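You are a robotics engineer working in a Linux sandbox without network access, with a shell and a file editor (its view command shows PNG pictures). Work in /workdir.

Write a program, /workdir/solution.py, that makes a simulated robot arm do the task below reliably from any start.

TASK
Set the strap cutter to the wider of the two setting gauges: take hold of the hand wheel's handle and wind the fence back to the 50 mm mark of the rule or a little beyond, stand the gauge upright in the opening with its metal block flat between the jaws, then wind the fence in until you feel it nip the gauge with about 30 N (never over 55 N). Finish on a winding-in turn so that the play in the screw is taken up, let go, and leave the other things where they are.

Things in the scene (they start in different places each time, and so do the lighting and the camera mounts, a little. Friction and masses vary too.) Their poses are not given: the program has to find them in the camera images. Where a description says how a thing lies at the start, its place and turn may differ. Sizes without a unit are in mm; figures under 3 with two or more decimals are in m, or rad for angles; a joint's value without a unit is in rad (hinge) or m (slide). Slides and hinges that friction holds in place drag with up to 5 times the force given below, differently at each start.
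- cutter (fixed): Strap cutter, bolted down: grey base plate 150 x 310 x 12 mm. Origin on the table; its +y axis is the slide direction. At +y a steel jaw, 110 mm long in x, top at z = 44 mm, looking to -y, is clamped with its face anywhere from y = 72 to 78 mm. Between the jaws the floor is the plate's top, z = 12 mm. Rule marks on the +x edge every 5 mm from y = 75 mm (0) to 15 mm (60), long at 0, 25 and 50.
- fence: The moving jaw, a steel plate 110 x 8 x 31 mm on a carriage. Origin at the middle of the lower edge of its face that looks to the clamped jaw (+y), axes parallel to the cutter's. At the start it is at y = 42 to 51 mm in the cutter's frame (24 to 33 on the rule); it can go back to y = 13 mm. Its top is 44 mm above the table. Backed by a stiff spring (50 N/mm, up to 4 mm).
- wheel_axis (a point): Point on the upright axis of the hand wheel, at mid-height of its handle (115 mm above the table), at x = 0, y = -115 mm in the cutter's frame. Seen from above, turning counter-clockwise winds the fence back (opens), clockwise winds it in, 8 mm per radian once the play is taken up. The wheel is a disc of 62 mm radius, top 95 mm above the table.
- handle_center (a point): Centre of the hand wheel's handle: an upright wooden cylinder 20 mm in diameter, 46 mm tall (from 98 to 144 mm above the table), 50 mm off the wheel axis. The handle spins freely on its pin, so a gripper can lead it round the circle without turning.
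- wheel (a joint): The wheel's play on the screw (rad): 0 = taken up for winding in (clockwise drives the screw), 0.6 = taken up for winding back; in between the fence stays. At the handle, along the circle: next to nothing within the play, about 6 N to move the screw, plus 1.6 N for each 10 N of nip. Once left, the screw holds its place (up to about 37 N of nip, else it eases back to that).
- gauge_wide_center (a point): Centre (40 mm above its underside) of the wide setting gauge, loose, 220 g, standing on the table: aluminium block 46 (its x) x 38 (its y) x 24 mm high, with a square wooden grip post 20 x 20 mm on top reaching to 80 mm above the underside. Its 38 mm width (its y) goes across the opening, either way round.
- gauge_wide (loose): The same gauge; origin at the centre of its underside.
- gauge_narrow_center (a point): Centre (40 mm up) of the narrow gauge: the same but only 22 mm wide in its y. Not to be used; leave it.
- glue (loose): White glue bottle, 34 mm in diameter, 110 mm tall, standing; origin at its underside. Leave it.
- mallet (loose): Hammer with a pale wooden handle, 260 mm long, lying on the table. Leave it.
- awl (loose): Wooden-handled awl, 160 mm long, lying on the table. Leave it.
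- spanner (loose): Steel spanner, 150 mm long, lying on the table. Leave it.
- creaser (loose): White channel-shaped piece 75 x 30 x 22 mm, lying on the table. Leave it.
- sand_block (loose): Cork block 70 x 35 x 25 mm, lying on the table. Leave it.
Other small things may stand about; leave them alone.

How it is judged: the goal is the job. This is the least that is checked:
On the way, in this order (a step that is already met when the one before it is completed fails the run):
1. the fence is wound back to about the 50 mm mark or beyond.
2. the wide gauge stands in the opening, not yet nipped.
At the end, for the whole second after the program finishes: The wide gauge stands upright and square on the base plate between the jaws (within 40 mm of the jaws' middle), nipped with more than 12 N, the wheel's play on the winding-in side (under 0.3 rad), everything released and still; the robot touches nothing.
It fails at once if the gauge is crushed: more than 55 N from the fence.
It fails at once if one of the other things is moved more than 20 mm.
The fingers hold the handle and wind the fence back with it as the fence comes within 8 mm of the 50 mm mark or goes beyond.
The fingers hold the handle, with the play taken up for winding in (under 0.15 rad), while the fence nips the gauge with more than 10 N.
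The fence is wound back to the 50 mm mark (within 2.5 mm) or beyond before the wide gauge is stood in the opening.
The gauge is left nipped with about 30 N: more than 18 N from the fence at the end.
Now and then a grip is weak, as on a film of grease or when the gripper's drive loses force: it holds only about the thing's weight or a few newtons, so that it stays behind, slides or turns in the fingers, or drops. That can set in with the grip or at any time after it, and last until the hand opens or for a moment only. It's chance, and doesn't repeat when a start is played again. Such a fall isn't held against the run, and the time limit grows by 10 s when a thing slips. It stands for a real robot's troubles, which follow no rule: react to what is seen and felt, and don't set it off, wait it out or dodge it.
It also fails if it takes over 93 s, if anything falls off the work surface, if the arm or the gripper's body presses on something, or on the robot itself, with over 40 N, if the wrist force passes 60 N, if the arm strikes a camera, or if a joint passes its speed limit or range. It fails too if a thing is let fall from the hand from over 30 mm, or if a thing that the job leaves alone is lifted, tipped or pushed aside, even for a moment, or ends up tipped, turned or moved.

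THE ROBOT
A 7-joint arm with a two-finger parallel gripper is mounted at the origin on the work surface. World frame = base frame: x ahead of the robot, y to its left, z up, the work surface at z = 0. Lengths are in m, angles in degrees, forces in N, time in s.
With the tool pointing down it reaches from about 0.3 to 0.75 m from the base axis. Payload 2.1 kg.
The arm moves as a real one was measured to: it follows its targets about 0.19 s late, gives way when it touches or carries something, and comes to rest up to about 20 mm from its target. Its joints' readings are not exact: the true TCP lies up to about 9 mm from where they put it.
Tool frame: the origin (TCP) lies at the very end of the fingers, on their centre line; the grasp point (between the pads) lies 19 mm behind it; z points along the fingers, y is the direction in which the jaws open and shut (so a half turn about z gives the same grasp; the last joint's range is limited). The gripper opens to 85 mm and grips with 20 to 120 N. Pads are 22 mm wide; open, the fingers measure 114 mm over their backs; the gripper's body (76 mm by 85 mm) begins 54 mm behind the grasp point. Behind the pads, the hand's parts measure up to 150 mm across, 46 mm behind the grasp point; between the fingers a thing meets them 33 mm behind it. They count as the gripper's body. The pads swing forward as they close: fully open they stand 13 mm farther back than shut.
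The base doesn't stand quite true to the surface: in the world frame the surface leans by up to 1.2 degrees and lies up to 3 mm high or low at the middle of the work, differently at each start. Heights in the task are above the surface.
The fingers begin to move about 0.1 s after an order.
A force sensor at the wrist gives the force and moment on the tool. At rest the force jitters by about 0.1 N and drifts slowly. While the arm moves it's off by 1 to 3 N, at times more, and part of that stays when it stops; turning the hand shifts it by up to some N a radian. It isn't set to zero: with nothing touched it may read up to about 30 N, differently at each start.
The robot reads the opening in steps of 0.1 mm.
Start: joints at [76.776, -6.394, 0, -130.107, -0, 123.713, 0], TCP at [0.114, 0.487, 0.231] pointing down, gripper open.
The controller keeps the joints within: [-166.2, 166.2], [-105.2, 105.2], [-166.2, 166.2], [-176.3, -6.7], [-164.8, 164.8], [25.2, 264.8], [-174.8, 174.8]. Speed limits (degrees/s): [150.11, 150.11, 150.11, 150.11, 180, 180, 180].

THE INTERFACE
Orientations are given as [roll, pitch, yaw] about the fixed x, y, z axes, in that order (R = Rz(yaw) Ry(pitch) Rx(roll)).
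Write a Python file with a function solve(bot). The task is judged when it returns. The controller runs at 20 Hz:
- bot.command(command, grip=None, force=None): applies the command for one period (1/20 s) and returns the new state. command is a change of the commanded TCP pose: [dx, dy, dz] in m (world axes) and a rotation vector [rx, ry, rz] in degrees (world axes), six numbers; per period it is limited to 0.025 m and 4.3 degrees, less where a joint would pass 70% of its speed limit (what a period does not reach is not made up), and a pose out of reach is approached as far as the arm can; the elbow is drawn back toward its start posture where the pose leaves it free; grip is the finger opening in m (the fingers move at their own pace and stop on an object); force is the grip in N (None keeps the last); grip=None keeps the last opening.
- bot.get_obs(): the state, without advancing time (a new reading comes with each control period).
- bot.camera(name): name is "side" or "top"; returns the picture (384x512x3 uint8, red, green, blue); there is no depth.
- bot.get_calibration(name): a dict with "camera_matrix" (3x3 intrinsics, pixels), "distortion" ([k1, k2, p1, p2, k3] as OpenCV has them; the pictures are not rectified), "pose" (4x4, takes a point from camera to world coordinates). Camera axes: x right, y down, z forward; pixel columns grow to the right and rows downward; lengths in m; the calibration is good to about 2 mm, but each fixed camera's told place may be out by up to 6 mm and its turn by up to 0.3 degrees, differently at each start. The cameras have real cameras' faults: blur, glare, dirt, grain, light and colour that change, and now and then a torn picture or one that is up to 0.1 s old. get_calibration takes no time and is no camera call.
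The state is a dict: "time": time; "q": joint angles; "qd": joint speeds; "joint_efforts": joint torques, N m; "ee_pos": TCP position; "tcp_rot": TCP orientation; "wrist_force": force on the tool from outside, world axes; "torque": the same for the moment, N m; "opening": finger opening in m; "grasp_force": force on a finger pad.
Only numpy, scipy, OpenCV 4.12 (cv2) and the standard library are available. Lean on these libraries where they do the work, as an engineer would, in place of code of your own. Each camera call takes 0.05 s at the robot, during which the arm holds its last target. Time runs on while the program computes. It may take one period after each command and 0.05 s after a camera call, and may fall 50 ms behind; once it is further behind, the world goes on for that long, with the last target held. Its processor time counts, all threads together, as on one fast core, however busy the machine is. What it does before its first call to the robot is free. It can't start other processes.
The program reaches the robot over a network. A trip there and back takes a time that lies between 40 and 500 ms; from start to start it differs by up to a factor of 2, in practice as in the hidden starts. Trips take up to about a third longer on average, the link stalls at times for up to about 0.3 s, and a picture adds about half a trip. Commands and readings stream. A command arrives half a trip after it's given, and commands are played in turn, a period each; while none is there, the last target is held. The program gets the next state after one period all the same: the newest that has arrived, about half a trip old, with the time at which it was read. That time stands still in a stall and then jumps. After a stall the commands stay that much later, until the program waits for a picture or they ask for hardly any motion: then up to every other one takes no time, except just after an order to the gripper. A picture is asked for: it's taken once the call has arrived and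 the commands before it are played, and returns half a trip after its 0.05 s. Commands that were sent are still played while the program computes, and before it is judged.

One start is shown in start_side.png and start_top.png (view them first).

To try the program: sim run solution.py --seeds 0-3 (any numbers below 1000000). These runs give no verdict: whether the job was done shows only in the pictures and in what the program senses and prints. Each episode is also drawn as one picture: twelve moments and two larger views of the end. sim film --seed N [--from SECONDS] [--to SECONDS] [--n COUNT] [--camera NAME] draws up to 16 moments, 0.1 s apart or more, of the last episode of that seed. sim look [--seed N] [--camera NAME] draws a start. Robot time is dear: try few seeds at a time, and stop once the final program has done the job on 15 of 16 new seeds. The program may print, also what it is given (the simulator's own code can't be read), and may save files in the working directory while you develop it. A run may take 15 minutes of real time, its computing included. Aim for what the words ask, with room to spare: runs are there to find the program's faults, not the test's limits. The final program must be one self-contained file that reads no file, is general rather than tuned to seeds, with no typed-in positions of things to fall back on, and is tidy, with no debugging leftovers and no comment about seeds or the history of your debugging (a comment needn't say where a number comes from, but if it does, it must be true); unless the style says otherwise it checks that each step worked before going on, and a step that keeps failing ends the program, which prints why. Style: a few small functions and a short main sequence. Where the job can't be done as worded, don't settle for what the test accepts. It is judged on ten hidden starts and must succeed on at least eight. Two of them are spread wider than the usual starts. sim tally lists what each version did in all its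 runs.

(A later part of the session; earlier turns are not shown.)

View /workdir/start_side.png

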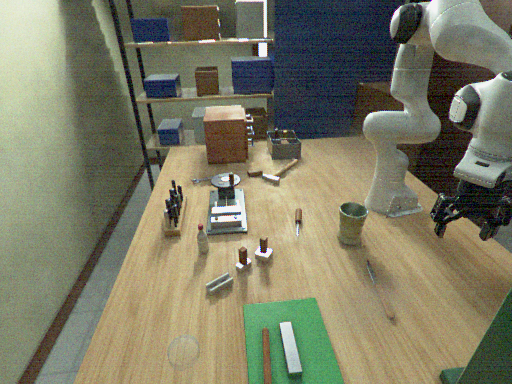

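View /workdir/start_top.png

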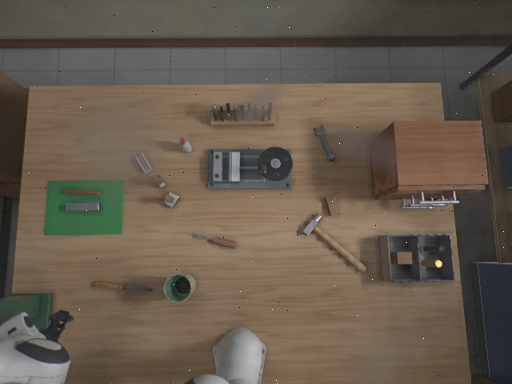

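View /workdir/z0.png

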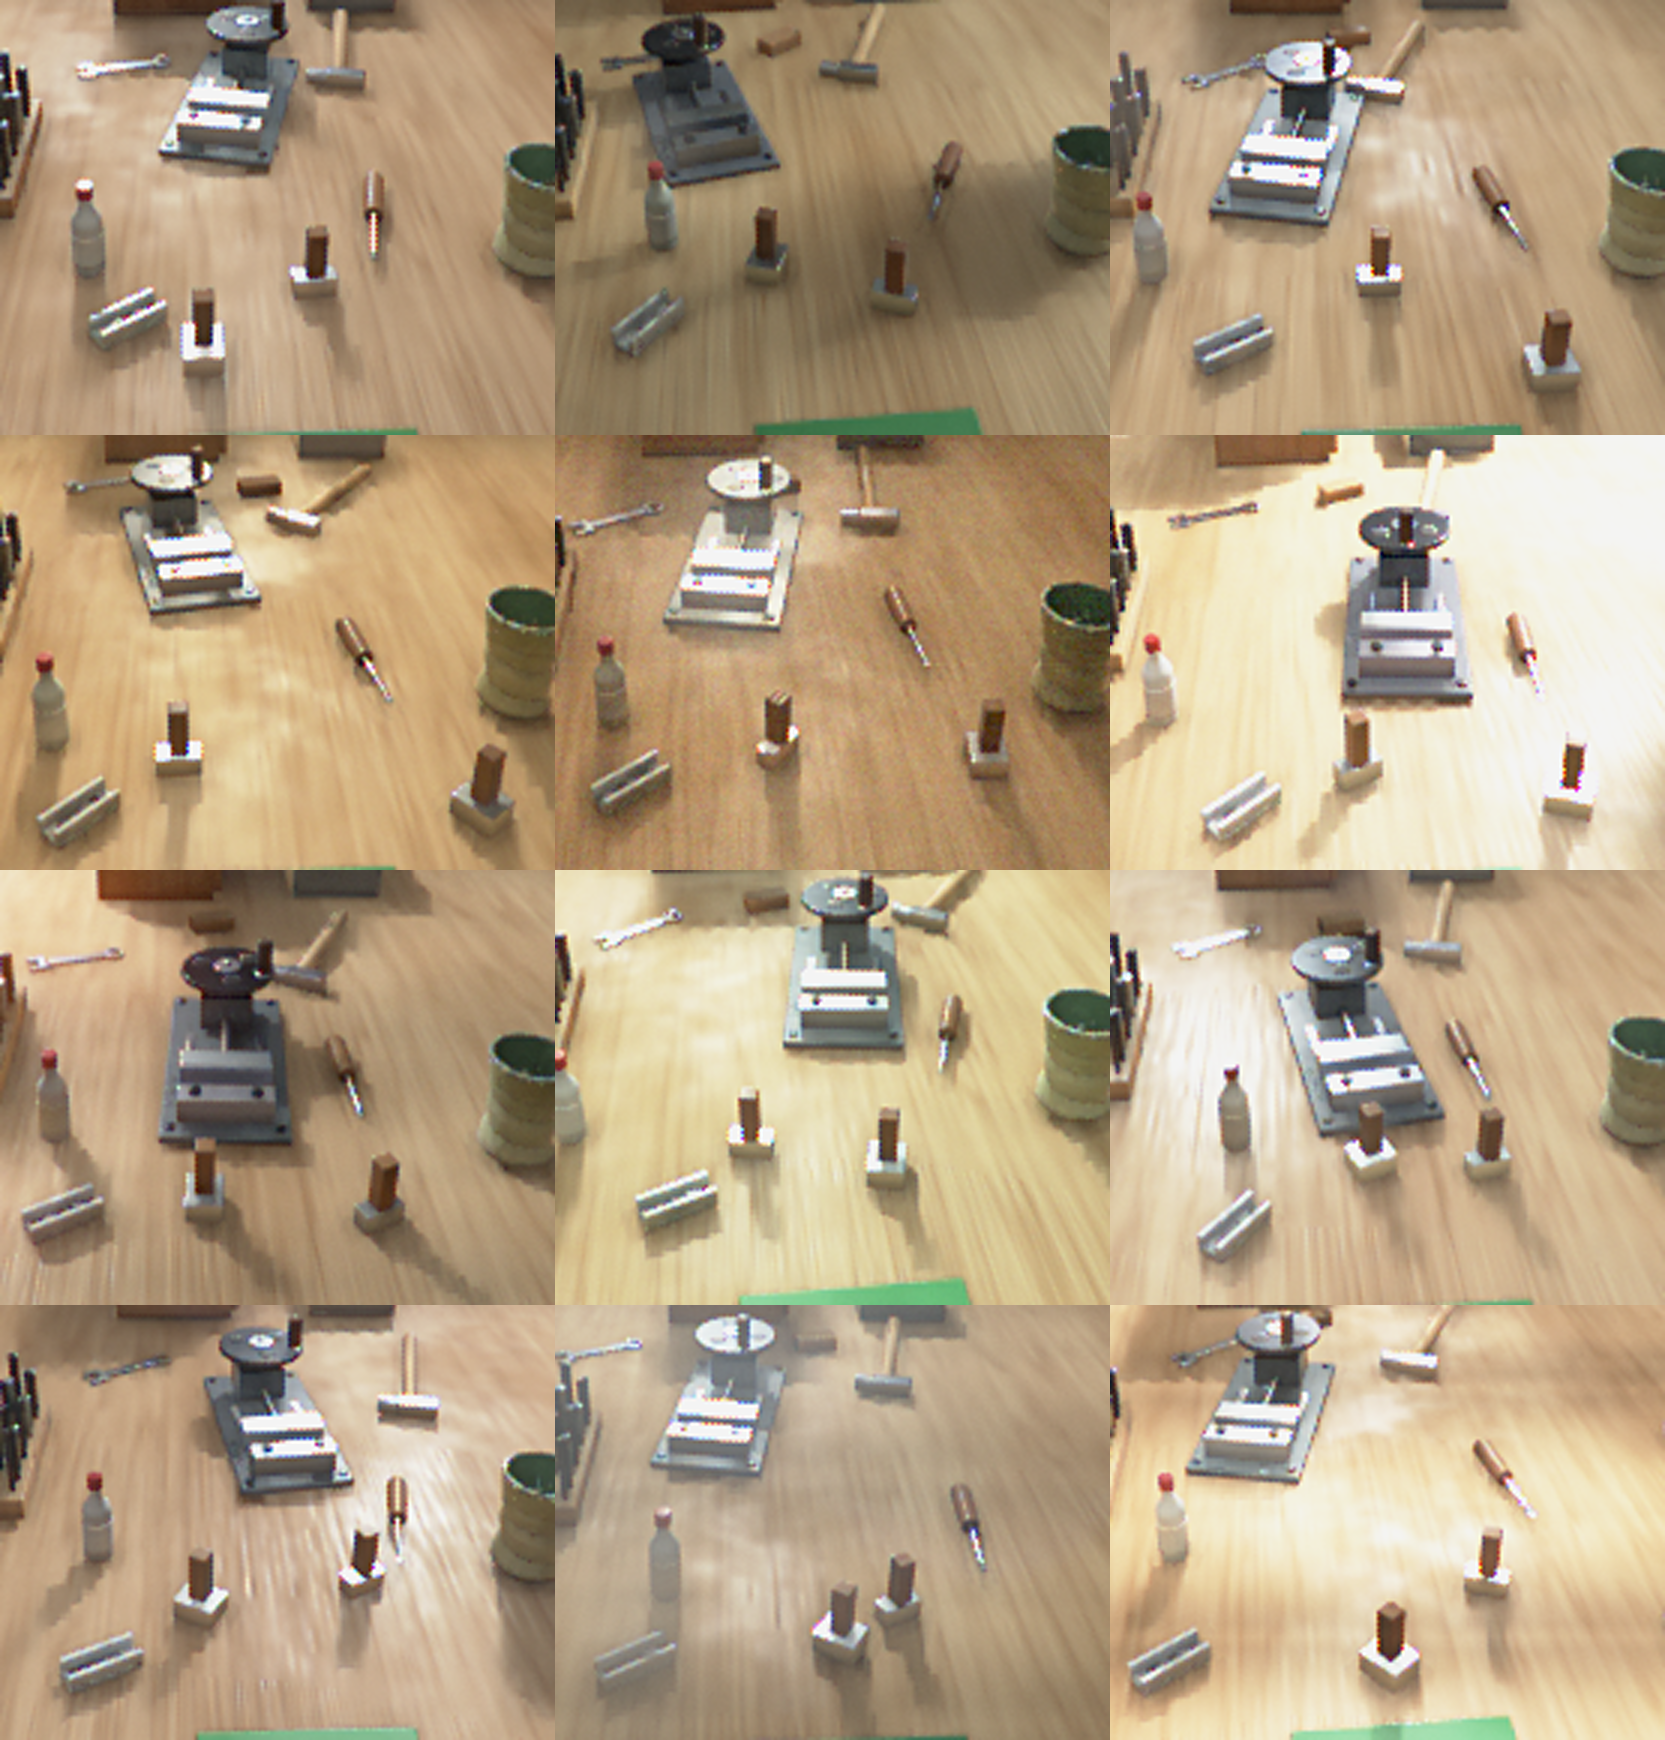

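```bash
cd /workdir; cat > vis.py <<'E'
import cv2
import numpy as np
from scipy import ndimage
from scipy.optimize import least_squares

class View:
    """A picture with its calibration."""
    def __init__(self, frames, calibration):
        image = np.median(frames, axis=0).astype(np.uint8)
        smooth = cv2.medianBlur(image, 3)
        ring = np.ones((3, 3), np.uint8); ring[1, 1] = 0
        stuck = np.maximum(cv2.subtract(image, cv2.dilate(image, ring)), cv2.subtract(cv2.erode(image, ring), image)).max(axis=2) > 30
        self.image = np.where(stuck[..., None], smooth, image).astype(np.float32)
        self.matrix = np.array(calibration["camera_matrix"], float)
        self.distortion = np.array(calibration["distortion"], float)
        self.pose = np.array(calibration["pose"], float)
        self.eye = self.pose[:3, 3]

    def project(self, points):
        local = (np.asarray(points) - self.eye) @ self.pose[:3, :3]
        xy = local[..., :2] / local[..., 2:]
        r2 = (xy ** 2).sum(axis=-1, keepdims=True)
        k1, k2, _, _, k3 = self.distortion
        return xy * (1 + r2 * (k1 + r2 * (k2 + r2 * k3))) * np.diag(self.matrix)[:2] + self.matrix[:2, 2]

    def sample(self, xy, z):
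        uv = self.project(np.dstack([xy, np.full(xy.shape[:2], z)])).astype(np.float32)
        return cv2.remap(self.image, uv, None, cv2.INTER_LINEAR, borderMode=cv2.BORDER_REPLICATE)

CELL = 0.003
GRID = np.dstack(np.mgrid[0.22:0.84:CELL, -0.50:0.50:CELL])
def rot2(a):
    c, s = np.cos(a), np.sin(a)
    return np.array([[c, -s], [s, c]])
def unit(a):
    return np.stack([np.cos(a), np.sin(a)], axis=-1)
def place(pose, xy):
    return np.asarray(xy) @ rot2(pose[2]).T + pose[:2]

def greyness(top, z):
    rgb = cv2.GaussianBlur(top.sample(GRID, z), (0, 0), 0.8)
    warmth = (rgb[..., 0] - rgb[..., 2]) / (rgb[..., 0] + rgb[..., 2] + 1)
    return 1 - warmth / np.median(warmth)

def rough_cutter(top):
    grey = np.clip(greyness(top, 0.02), 0, 1).astype(np.float32)[::2, ::2]
    offsets = np.dstack(np.mgrid[-34:35, -34:35]) * 2 * CELL
    best = (-np.inf,)
    for yaw in np.radians(np.arange(-90, 90, 4)):
        reach = (np.abs(offsets @ rot2(yaw)) - [0.075, 0.155]).max(axis=2)
        inside, rim = reach < 0, (reach > 0.004) & (reach < 0.025)
        score = cv2.filter2D(grey, -1, inside / inside.sum() - rim / rim.sum())
        cell = np.unravel_index(score.argmax(), score.shape)
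        if score[cell] > best[0]:
            best = (score[cell], GRID[::2, ::2][cell], yaw)
    return best
E
cat > t1.py <<'E'
from vis import *
import pickle,time
def load(s):
    d=pickle.load(open('data/s%d.pkl'%s,'rb'));return [View(d[n],d['cal'][n]) for n in('top','side')]
if __name__=='__main__':
  T=[]
  for s in range(24):
    top,side=load(s);t=time.time();sc,c,yaw=rough_cutter(top);print(s,round(sc,2),c.round(3),round(np.degrees(yaw)),round(time.time()-t,2))
    if s in(1,7,9,12,18,23):
      g=np.dstack(np.mgrid[0.1:-0.1:-0.0005,0.2:-0.2:-0.0005]);im=top.sample(place([*c,yaw],g),0.044);T.append(im[...,::-1]*150/im.mean())
  cv2.imwrite('z.png',np.vstack([np.hstack(T[i:i+2]) for i in range(0,6,2)]))
E
python3 t1.py
```

View /workdir/z.png

```text
0 0.84 [ 0.532 -0.164] -14 0.07
1 0.9 [ 0.652 -0.11 ] 14 0.06
2 0.84 [ 0.616 -0.038] -10 0.07
3 0.88 [ 0.586 -0.164] 10 0.07
4 0.91 [ 0.568 -0.122] -10 0.07
5 0.92 [0.454 0.028] -6 0.06
6 0.91 [0.526 0.022] -2 0.07
7 0.89 [ 0.436 -0.092] -6 0.07
8 0.91 [0.526 0.016] 10 0.07
9 0.9 [ 0.49  -0.104] 6 0.07
10 0.94 [ 0.622 -0.17 ] -10 0.07
11 0.94 [ 0.598 -0.122] -14 0.07
12 0.91 [ 0.634 -0.092] -10 0.07
13 0.92 [ 0.49  -0.086] -6 0.07
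14 0.92 [ 0.652 -0.008] 10 0.07
15 0.91 [ 0.598 -0.122] -14 0.07
16 0.91 [ 0.592 -0.05 ] -6 0.06
17 0.92 [ 0.652 -0.122] -2 0.06
18 0.93 [ 0.532 -0.032] -10 0.06
19 0.9 [ 0.58 -0.02] -14 0.06
20 0.91 [ 0.634 -0.164] 2 0.07
21 0.92 [ 0.64 -0.11] -10 0.07
22 0.89 [ 0.538 -0.086] 6 0.07
23 0.89 [ 0.664 -0.014] -10 0.06
[ WARN:0@2.926] global loadsave.cpp:1063 imwrite_ Unsupported depth image for selected encoder is fallbacked to CV_8U.
```

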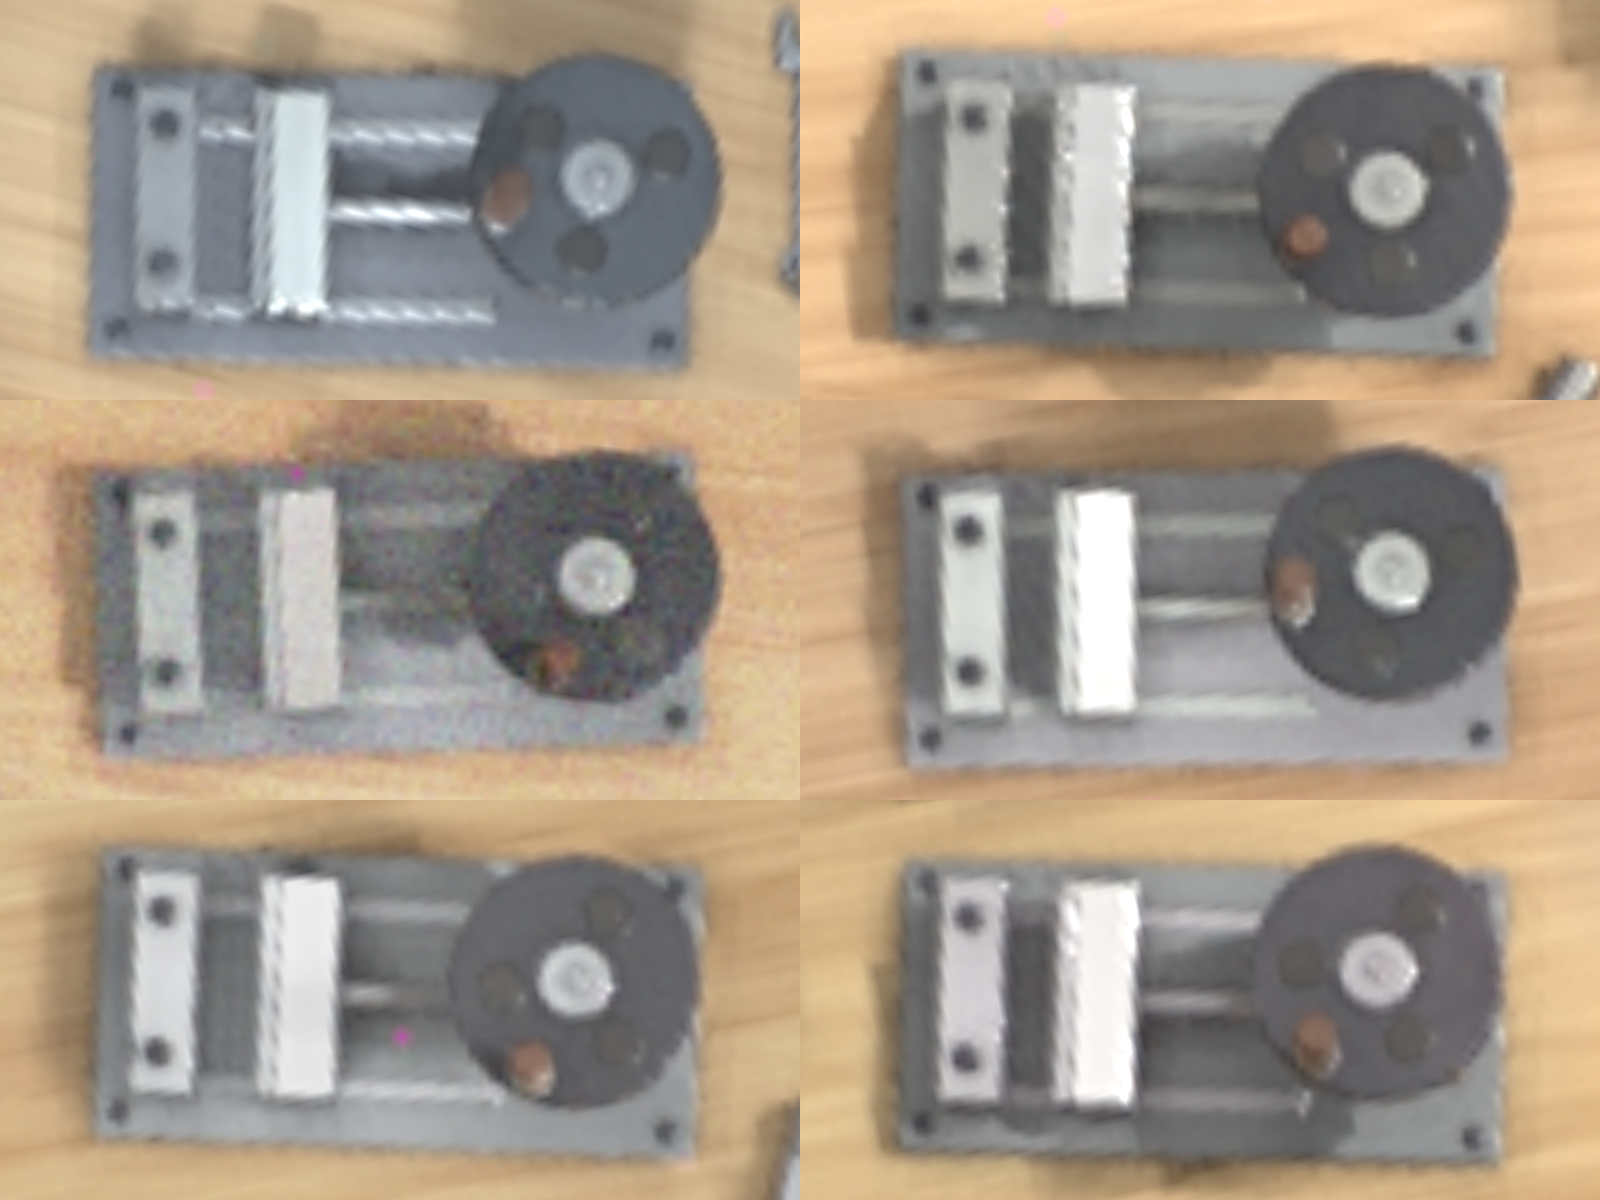

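```bash
cd /workdir; cat >> vis.py <<'E'

AXIS = np.array([0.0, -0.115])
CRANK = 0.050
def rectangle(width, y0, y1):
    return np.array([[-width / 2, y0], [width / 2, y0], [width / 2, y1], [-width / 2, y1]])
def disc(centre, radius, corners=12):
    return centre + radius * unit(np.arange(corners) * 2 * np.pi / corners)

def cutter_model(p):
    jaw, fence, crank = p[3:6]
    parts = [(rectangle(0.150, -0.180, 0.130), 0, 0.012)]
    parts += [(rectangle(0.110, jaw, jaw + 0.030), 0.012, 0.044),
              (rectangle(0.110, fence - 0.038, fence), 0.013, 0.044),
              (rectangle(0.110, fence - 0.038, fence - 0.010), 0.044, 0.044)]
    parts += [(disc([x, jaw + 0.015], 0.007, 6), 0.046, 0.046) for x in (-0.035, 0.035)]
    parts += [(disc(AXIS, 0.0625, 20), 0.087, 0.095), (disc(AXIS, 0.018), 0.099, 0.099),
              (disc(AXIS + CRANK * unit(crank), 0.010), 0.098, 0.144)]
    return [(place(p, outline), low, high) for outline, low, high in parts]

def gauge_model(p, width, floor=0.0):
    return [(place(p, rectangle(0.046, -width / 2, width / 2)), floor, floor + 0.024),
            (place(p, rectangle(0.020, -0.010, 0.010)), floor + 0.024, floor + 0.080)]

def corners(view, part):
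    outline, low, high = part
    points = np.empty((2, len(outline), 3))
    points[..., :2], points[0, :, 2], points[1, :, 2] = outline, low, high
    return view.project(points).astype(np.float32)

class Patch:
    def __init__(self, view, parts, margin, shade=0.4):
        uv = np.vstack([corners(view, part).reshape(-1, 2) for part in parts])
        u0, v0 = np.maximum(uv.min(axis=0) - margin, 0).astype(int)
        u1, v1 = np.minimum(uv.max(axis=0) + margin + 2, view.image.shape[1::-1]).astype(int)
        v, u = np.mgrid[v0:v1, u0:u1]
        self.view, self.shape = view, u.shape
        self.pixels = np.stack([u.ravel(), v.ravel()]).astype(np.float32)
        rgb = view.image[v0:v1, u0:u1].reshape(-1, 3)
        self.rgb=rgb
        wood = np.median(rgb, axis=0)
        level = np.linalg.norm(wood)
        self.colours = (rgb - (1 - shade) * np.outer(rgb @ wood, wood) / level ** 2) / level
        slope = (self.pixels - self.pixels.mean(axis=1, keepdims=True)) / max(u.shape)
        self.ground = np.vstack([np.ones((1, u.size), np.float32), slope])

    def cover(self, points):
        hull = cv2.convexHull(np.ascontiguousarray(points.reshape(-1, 2)))[:, 0]
        edges = np.roll(hull, -1, axis=0) - hull
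        normals = edges[:, ::-1] * np.float32([-1, 1]) / (np.hypot(*edges.T)[:, None] + 1e-9)
        depth = (normals @ self.pixels - (normals * hull).sum(axis=1, keepdims=True)).min(axis=0)
        return np.clip(depth + 0.5, 0, 1)

    def misfit(self, parts):
        layers = self.ground.copy()
        for part in parts:
            uv = corners(self.view, part)
            faces = [self.cover(uv)]
            if part[2] > part[1]:
                faces.append(self.cover(uv[1]))
                if len(part[0]) == 4:
                    middles = (part[0] + np.roll(part[0], 1, axis=0)) / 2
                    out = middles - part[0].mean(axis=0)
                    front = np.argmax((out * (self.view.eye[:2] - middles)).sum(axis=1) / np.hypot(*out.T))
                    faces.append(self.cover(uv[:, [front - 1, front]]))
            layers = np.vstack([layers * (1 - faces[0])] + faces)
        basis = cv2.GaussianBlur(np.ascontiguousarray(layers.T).reshape(*self.shape, -1), (5, 5), 0.65).reshape(-1, len(layers)).astype(float)
        self.paint = np.linalg.solve(basis.T @ basis + 0.02 * np.eye(len(layers)), basis.T @ self.colours)
        self.basis=basis
        return (basis @ self.paint - self.colours).ravel()

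def refine(misfit, start, scale, rounds=10):
    start, scale = np.array(start, float), np.array(scale, float)
    def soft(x):
        r = misfit(start + x * scale)
        return r / (1 + (r / 0.04) ** 2) ** 0.25
    def slopes(x):
        base = soft(x)
        return np.column_stack([(soft(x + 0.1 * step) - base) / 0.1 for step in np.eye(len(x))])
    fit = least_squares(soft, np.zeros(len(start)), slopes, max_nfev=rounds, xtol=1e-2, ftol=1e-3)
    return start + fit.x * scale, fit.cost

def find_cutter(top):
    score, centre, yaw = rough_cutter(top)
    poses = [np.array([*place([*centre, a], [0, 0.025]), a]) for a in (yaw, yaw + np.pi)]
    patch = Patch(top, cutter_model([*poses[0], 0.075, 0.046, 0]), 4, 0.6)
    fits = [refine(lambda p: patch.misfit(cutter_model([*p, 0.075, 0.046, 0])[:-1]), pose, [0.004, 0.004, 0.03], 4) for pose in poses]
    pose = min(fits, key=lambda fit: fit[1])[0]
    angles = np.radians(np.arange(0, 360, 3.))
    rgb = sum(top.sample(place(pose, AXIS + CRANK * unit(angles))[None], z)[0] for z in (0.11,0.125,0.14))
    red = ndimage.gaussian_filter1d((rgb[:,0]-rgb[:,1])/rgb.sum(axis=1), 2, mode='wrap')
    p, cost = refine(lambda p: patch.misfit(cutter_model(p)), [*pose, 0.075, 0.046, angles[red.argmax()]], [0.004, 0.004, 0.03, 0.004, 0.004, 0.08])
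    return p, patch, [f[1] for f in fits]+[cost]

def gauge_spots(top, side, cutter, count):
    grey = np.clip(greyness(top, 0.02), -0.3, 1)
    blob = cv2.GaussianBlur(grey, (0, 0), 3.5) - cv2.GaussianBlur(grey, (0, 0), 10)
    green = np.log(np.stack([side.sample(GRID, z)[..., 1] for z in (0.04, 0.05, 0.06, 0.07)]) + 10)
    green = ndimage.uniform_filter1d(green, 3, axis=1)
    post = (np.minimum(np.roll(green, 7, axis=1), np.roll(green, -7, axis=1)) - green)
    post = np.sort(post,axis=0)[1]
    post = ndimage.maximum_filter(post, (9, 13))
    score = np.clip(blob, 0, None) * np.clip(post, 0, None)
    local = (GRID - cutter[:2]) @ rot2(cutter[2])
    score[(np.abs(local - [0, -0.025]) < [0.09, 0.17]).all(axis=2)] = 0
    peaks = np.argwhere((score == ndimage.maximum_filter(score, 21)) & (score > 0))
    peaks = sorted(map(tuple, peaks), key=lambda c: -score[c])[:count]
    return [(GRID[c], score[c]) for c in peaks]

def fit_gauge(top, side, spot):
    above, beside = Patch(top, gauge_model([*spot, 0], 0.046), 5), Patch(side, gauge_model([*spot, 0], 0.046), 7)
    def shifted(p): return [p[0] + p[3], p[1] + p[4], p[2]]
    cost = lambda patch, parts: (patch.misfit(parts) ** 2).sum()
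    blank = np.array([cost(q, []) for q in (above, beside)])
    shift = min(([dx, dy] for dx in np.arange(-2, 3) * 0.008 for dy in (-0.015, 0, 0.015)), key=lambda d: cost(beside, gauge_model([*(spot + d), 0], 0.034)))
    weight = np.sqrt(blank[0]/blank[1])
    def misfit(p):
        return np.concatenate([above.misfit(gauge_model(p, p[5])), weight * beside.misfit(gauge_model(shifted(p), p[5]))])
    scale = [0.004, 0.004, 0.2, 0.004, 0.006, 0.006]
    fits = [refine(misfit, [*spot, yaw, *shift, 0.030], scale, 6) for yaw in np.arange(4) * np.pi / 4]
    p, c = min(fits, key=lambda f: f[1])
    p, c = refine(misfit, p, scale, 6)
    w = 0.038 if p[5]>0.03 else 0.022
    alt = [refine(lambda q: misfit([*q, w]), p[:5]+[0,0,a,0,0], scale[:5], 5) for a in (0, np.pi/2)]
    q = min(alt, key=lambda f: f[1])[0]
    expl = 1 - np.array([cost(above, gauge_model(q, w)), cost(beside, gauge_model(shifted(q), w))]) / blank
    return np.r_[q,p[5]], expl, alt[1][1]/alt[0][1], above, beside
E
cat > t2.py <<'E'
from t1 import *
np.set_printoptions(precision=3,suppress=True,linewidth=200)
def show(pt,size):
    m=pt.basis@np.linalg.lstsq(pt.basis,pt.rgb,rcond=1e-4)[0]
    return np.hstack([cv2.resize(np.clip(x.reshape(*pt.shape,3)[...,::-1]*140/pt.rgb.mean(),0,255).astype('uint8'),size,interpolation=cv2.INTER_CUBIC) for x in(pt.rgb,m)])
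C=[];G=[]
for s in range(24):
    top,side=load(s);t=time.process_time();p,pt,c=find_cutter(top);print(s,p[:3],p[3:5]*1000,p[5].round(2),np.array(c),round(time.process_time()-t,2));pt.misfit(cutter_model(p));C.append(show(pt,(270,170)))
    for i,(spot,sc) in enumerate(gauge_spots(top,side,p,3)):
        t=time.process_time();q,e,r,a,b=fit_gauge(top,side,spot);print('    ',round(sc,3),q[:3],q[3:]*1000,e,round(r,2),round(time.process_time()-t,2))
        if i<2:G.append(np.hstack([show(a,(110,110)),show(b,(100,110))]))
cv2.imwrite('z0.png',np.vstack([np.hstack(C[i:i+3]) for i in range(0,24,3)]))
cv2.imwrite('z1.png',np.vstack([np.hstack(G[i:i+4]) for i in range(0,48,4)]))
E
OPENBLAS_NUM_THREADS=1 python3 t2.py
```

View /workdir/z0.png

View /workdir/z1.png

```text
0 [ 0.538 -0.14  -0.244] [75.075 43.373] 2.79 [13.061 17.606 12.814] 0.2
     0.352 [0.591 0.323 1.621] [-6.35   3.312 40.203] [0.406 0.615] 1.07 0.25
     0.231 [0.461 0.235 0.053] [ 5.135 -0.74  29.114] [0.356 0.679] 1.15 0.21
     0.175 [ 0.359 -0.22  -0.056] [ 6.51   9.981 27.948] [0.413 0.268] 1.12 0.18
1 [ 0.646 -0.083  0.229] [75.288 47.641] 1.94 [ 8.511 13.2    8.366] 0.17
     0.439 [0.571 0.222 4.396] [ 5.501 -1.227 49.147] [0.763 0.817] 0.89 0.23
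     0.25 [0.696 0.169 0.683] [-2.853 18.245 29.487] [0.82  0.209] 1.05 0.22
     0.218 [ 0.833 -0.035  1.453] [10.739 17.335 67.818] [0.165 0.303] 0.97 0.22
2 [ 0.622 -0.013 -0.214] [71.573 46.947] 2.53 [ 9.584 14.755  9.336] 0.27
     0.326 [0.366 0.363 0.064] [ 1.336  3.642 38.034] [0.662 0.77 ] 1.19 0.25
     0.256 [0.513 0.235 0.072] [10.953  0.977 33.929] [0.439 0.627] 1.03 0.22
     0.152 [ 0.48  -0.18  -0.029] [12.004 12.407 34.25 ] [0.267 0.338] 1.04 0.21
3 [ 0.583 -0.137  0.193] [75.811 45.355] 2.34 [11.942 18.399 11.786] 0.19
     0.291 [0.306 0.357 2.289] [ 2.275 15.729 39.359] [0.773 0.534] 1.09 0.22
     0.291 [0.592 0.289 0.064] [-0.047 -6.385 31.688] [0.65 0.64] 1.13 0.22
     0.157 [0.734 0.244 0.885] [-11.014  12.555  30.194] [0.719 0.407] 1.02 0.21
4 [ 0.575 -0.096 -0.21 ] [73.185 42.735] 2.23 [ 9.035 15.591  8.779] 0.21
     0.302 [0.341 0.289 1.435] [ 4.149  0.158 37.757] [0.689 0.685] 1.25 0.23
     0.213 [ 0.833 -0.046  1.564] [ 12.759 -28.462  88.749] [0.197 0.252] 0.99 0.22
     0.206 [0.54  0.252 1.218] [16.402  9.059 30.06 ] [0.526 0.535] 1.06 0.22
5 [ 0.459  0.053 -0.116] [70.603 47.361] 1.61 [10.602 14.735 10.251] 0.3
     0.502 [0.339 0.347 2.811] [-1.428 -5.064 44.536] [0.701 0.595] 0.94 0.24
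     0.327 [0.538 0.297 0.383] [ 3.83  12.125 28.008] [0.679 0.4  ] 1.26 0.21
     0.254 [ 0.846 -0.117  3.201] [ 2.244 25.032 59.228] [0.516 0.24 ] 0.97 0.22
6 [ 0.531  0.047 -0.057] [73.565 44.549] 2.91 [13.452 20.499 12.444] 0.28
     0.34 [0.563 0.258 1.553] [ 5.101 14.584 37.928] [0.441 0.423] 1.02 0.19
     0.32 [ 0.381  0.29  -0.004] [13.324 11.734 32.751] [0.316 0.74 ] 1.03 0.21
     0.234 [ 0.447 -0.199 -0.029] [18.662  2.405 27.721] [0.273 0.152] 1.02 0.2
7 [ 0.441 -0.064 -0.136] [70.223 44.218] 2.26 [11.455 17.158 10.917] 0.26
     0.399 [0.442 0.279 1.413] [ 3.728 -2.204 46.381] [0.687 0.691] 0.89 0.25
     0.312 [ 0.57   0.233 -0.016] [11.778 -5.23  33.459] [0.406 0.608] 1.06 0.24
     0.164 [ 0.843 -0.123  2.514] [-4.972 -6.768 36.038] [0.232 0.252] 1.01 0.2
8 [0.525 0.044 0.141] [73.227 44.424] 2.53 [ 8.119 16.073  7.743] 0.25
     0.312 [0.396 0.244 0.072] [ 5.219 -0.163 30.659] [0.356 0.687] 1.02 0.21
     0.184 [0.68  0.187 1.666] [ -7.127 -18.428  32.948] [0.681 0.588] 1.14 0.21
     0.173 [0.223 0.208 1.828] [ 1.234  0.555 57.192] [0.436 0.333] 1.0 0.25
9 [ 0.489 -0.077  0.137] [75.003 43.344] 2.7 [ 9.484 15.301  9.277] 0.23
     0.382 [0.599 0.263 2.664] [-2.523 17.34  38.911] [0.815 0.761] 1.27 0.22
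     0.255 [0.414 0.228 1.018] [ 8.358 13.061 30.34 ] [0.286 0.399] 1.04 0.22
     0.216 [0.706 0.16  1.692] [ 6.533  7.287 32.918] [0.607 0.539] 1.08 0.22
10 [ 0.629 -0.14  -0.176] [72.827 43.19 ] 2.0 [15.021 20.598 14.822] 0.23
     0.215 [ 0.427  0.259 -0.058] [10.981  7.419 35.784] [0.424 0.503] 1.01 0.23
     0.212 [0.511 0.292 2.613] [-6.918 14.411 37.718] [0.424 0.618] 1.06 0.21
     0.109 [ 0.364 -0.229  3.455] [ 7.477  2.095 63.235] [0.331 0.332] 0.99 0.22
11 [ 0.609 -0.096 -0.237] [71.426 47.08 ] 2.1 [ 6.549 10.144  6.322] 0.27
     0.338 [0.493 0.353 2.316] [14.519  3.505 40.43 ] [0.796 0.757] 1.23 0.25
     0.235 [0.842 0.069 4.347] [ -4.656 -34.625  66.264] [0.333 0.315] 0.98 0.23
     0.218 [ 0.386  0.25  -0.078] [ 5.019  3.462 38.362] [0.413 0.554] 1.04 0.22
12 [ 0.637 -0.068 -0.168] [73.82  46.671] 1.9 [11.229 19.299 11.035] 0.24
     0.398 [0.545 0.191 4.291] [ 1.912  0.833 46.454] [0.791 0.67 ] 0.8 0.23
     0.269 [ 0.363 -0.176  0.013] [15.906  5.117 26.895] [0.352 0.357] 1.09 0.2
     0.209 [ 0.398  0.308 -0.102] [18.27  -0.601 27.967] [0.279 0.632] 1.17 0.21
13 [ 0.494 -0.057 -0.114] [72.598 46.83 ] 2.06 [ 9.658 13.836  9.103] 0.23
     0.358 [0.293 0.313 2.875] [-10.592 -11.494  47.468] [0.671 0.656] 0.86 0.24
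     0.317 [0.563 0.286 0.356] [ 3.42   1.338 24.892] [0.456 0.745] 1.2 0.22
     0.165 [ 0.841 -0.087  2.893] [  5.04  -12.161  70.605] [0.217 0.25 ] 1.0 0.21
14 [0.651 0.02  0.178] [73.562 43.197] 2.42 [11.615 16.3   11.425] 0.19
     0.363 [0.501 0.348 1.495] [ 8.595 -0.008 39.608] [0.6   0.386] 1.09 0.21
     0.295 [ 0.446  0.261 -0.035] [ 9.228 -3.004 31.337] [0.598 0.578] 1.1 0.21
     0.223 [0.835 0.044 1.589] [ 12.463 -59.355  62.531] [0.309 0.37 ] 0.98 0.23
15 [ 0.605 -0.095 -0.231] [73.617 44.008] 2.0 [ 9.161 15.733  9.015] 0.2
     0.36 [0.483 0.237 3.916] [-1.616  0.673 46.09 ] [0.772 0.715] 0.79 0.23
     0.256 [0.564 0.313 0.52 ] [14.601 11.378 32.099] [0.313 0.531] 1.04 0.19
     0.168 [ 0.837 -0.04   1.491] [  2.237 -21.608  77.131] [0.185 0.283] 0.98 0.22
16 [ 0.596 -0.021 -0.078] [75.079 43.853] 2.0 [ 9.977 14.736  9.782] 0.19
     0.374 [0.412 0.309 2.43 ] [ 6.651  1.207 47.894] [0.667 0.699] 0.84 0.24
     0.218 [ 0.362 -0.184 -0.035] [ 12.838 -10.476  30.101] [0.394 0.482] 1.08 0.19
     0.218 [0.571 0.256 0.176] [18.949  9.59  26.361] [0.49  0.564] 1.13 0.21
17 [ 0.656 -0.091 -0.072] [72.055 44.94 ] 1.85 [ 9.916 14.377  9.544] 0.21
     0.509 [0.54  0.188 1.854] [  6.885 -16.478  45.882] [0.809 0.722] 0.81 0.23
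     0.333 [0.419 0.262 2.57 ] [16.251 -5.604 35.175] [0.391 0.485] 1.01 0.22
     0.219 [ 0.706  0.221 -0.097] [ -1.976 -19.721  37.073] [0.597 0.318] 1.0 0.19
18 [ 0.542 -0.004 -0.216] [73.431 44.983] 2.81 [ 8.659 14.958  8.341] 0.2
     0.322 [0.577 0.297 2.924] [-0.914  3.083 47.187] [0.829 0.75 ] 0.77 0.22
     0.181 [0.421 0.265 0.987] [ 8.096 10.502 35.011] [0.411 0.582] 1.06 0.19
     0.129 [0.735 0.213 0.832] [-10.006  15.106  32.016] [0.793 0.33 ] 1.05 0.22
19 [ 0.59   0.011 -0.224] [72.402 43.416] 2.19 [ 7.021 12.277  6.554] 0.24
     0.329 [0.463 0.278 1.409] [ 4.706 -8.917 49.435] [0.593 0.572] 0.91 0.23
     0.286 [ 0.369 -0.188  2.627] [ 17.586 -10.143  30.127] [0.355 0.36 ] 1.08 0.22
     0.255 [0.521 0.235 0.27 ] [11.512 -4.881 29.545] [0.35 0.35] 1.09 0.22
20 [ 0.633 -0.137  0.019] [73.913 45.649] 1.86 [14.361 20.78  14.159] 0.18
     0.611 [0.474 0.263 1.976] [ 7.903  8.963 39.296] [0.732 0.726] 1.25 0.26
     0.61 [ 0.62  -0.4    0.288] [-12.983  29.637  15.93 ] [0.368 0.283] 1.09 0.22
     0.359 [0.551 0.286 2.84 ] [21.754 -2.723 27.872] [0.388 0.623] 1.16 0.22
21 [ 0.647 -0.085 -0.208] [72.529 42.528] 2.6 [ 8.425 13.995  8.   ] 0.21
     0.362 [0.544 0.271 0.086] [ 9.646 -0.723 28.498] [0.363 0.609] 1.18 0.23
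     0.202 [0.75  0.207 0.936] [-23.006  20.984  28.334] [0.678 0.342] 1.02 0.22
     0.166 [0.22  0.205 0.141] [10.413  5.005 55.741] [0.553 0.119] 1.01 0.22
22 [ 0.537 -0.06   0.075] [74.568 44.812] 2.41 [11.271 16.07  11.068] 0.21
     0.467 [0.54  0.271 0.119] [ 2.09   9.213 41.845] [0.661 0.696] 1.11 0.24
     0.243 [ 0.455  0.245 -0.187] [-13.677  11.531  34.794] [0.409 0.696] 1.07 0.2
     0.185 [0.221 0.2   0.794] [ 3.243  7.679 45.234] [0.555 0.215] 1.01 0.22
23 [ 0.672  0.014 -0.2  ] [70.243 41.513] 2.58 [ 7.162 13.755  6.665] 0.2
     0.377 [0.589 0.31  2.108] [-1.706  5.435 40.905] [0.813 0.694] 1.24 0.22
     0.263 [ 0.422  0.259 -0.185] [-13.422   6.445  27.416] [0.33  0.695] 1.2 0.19
     0.214 [ 0.369 -0.191  3.15 ] [ 3.365 -0.579 61.599] [0.354 0.464] 0.92 0.19
```

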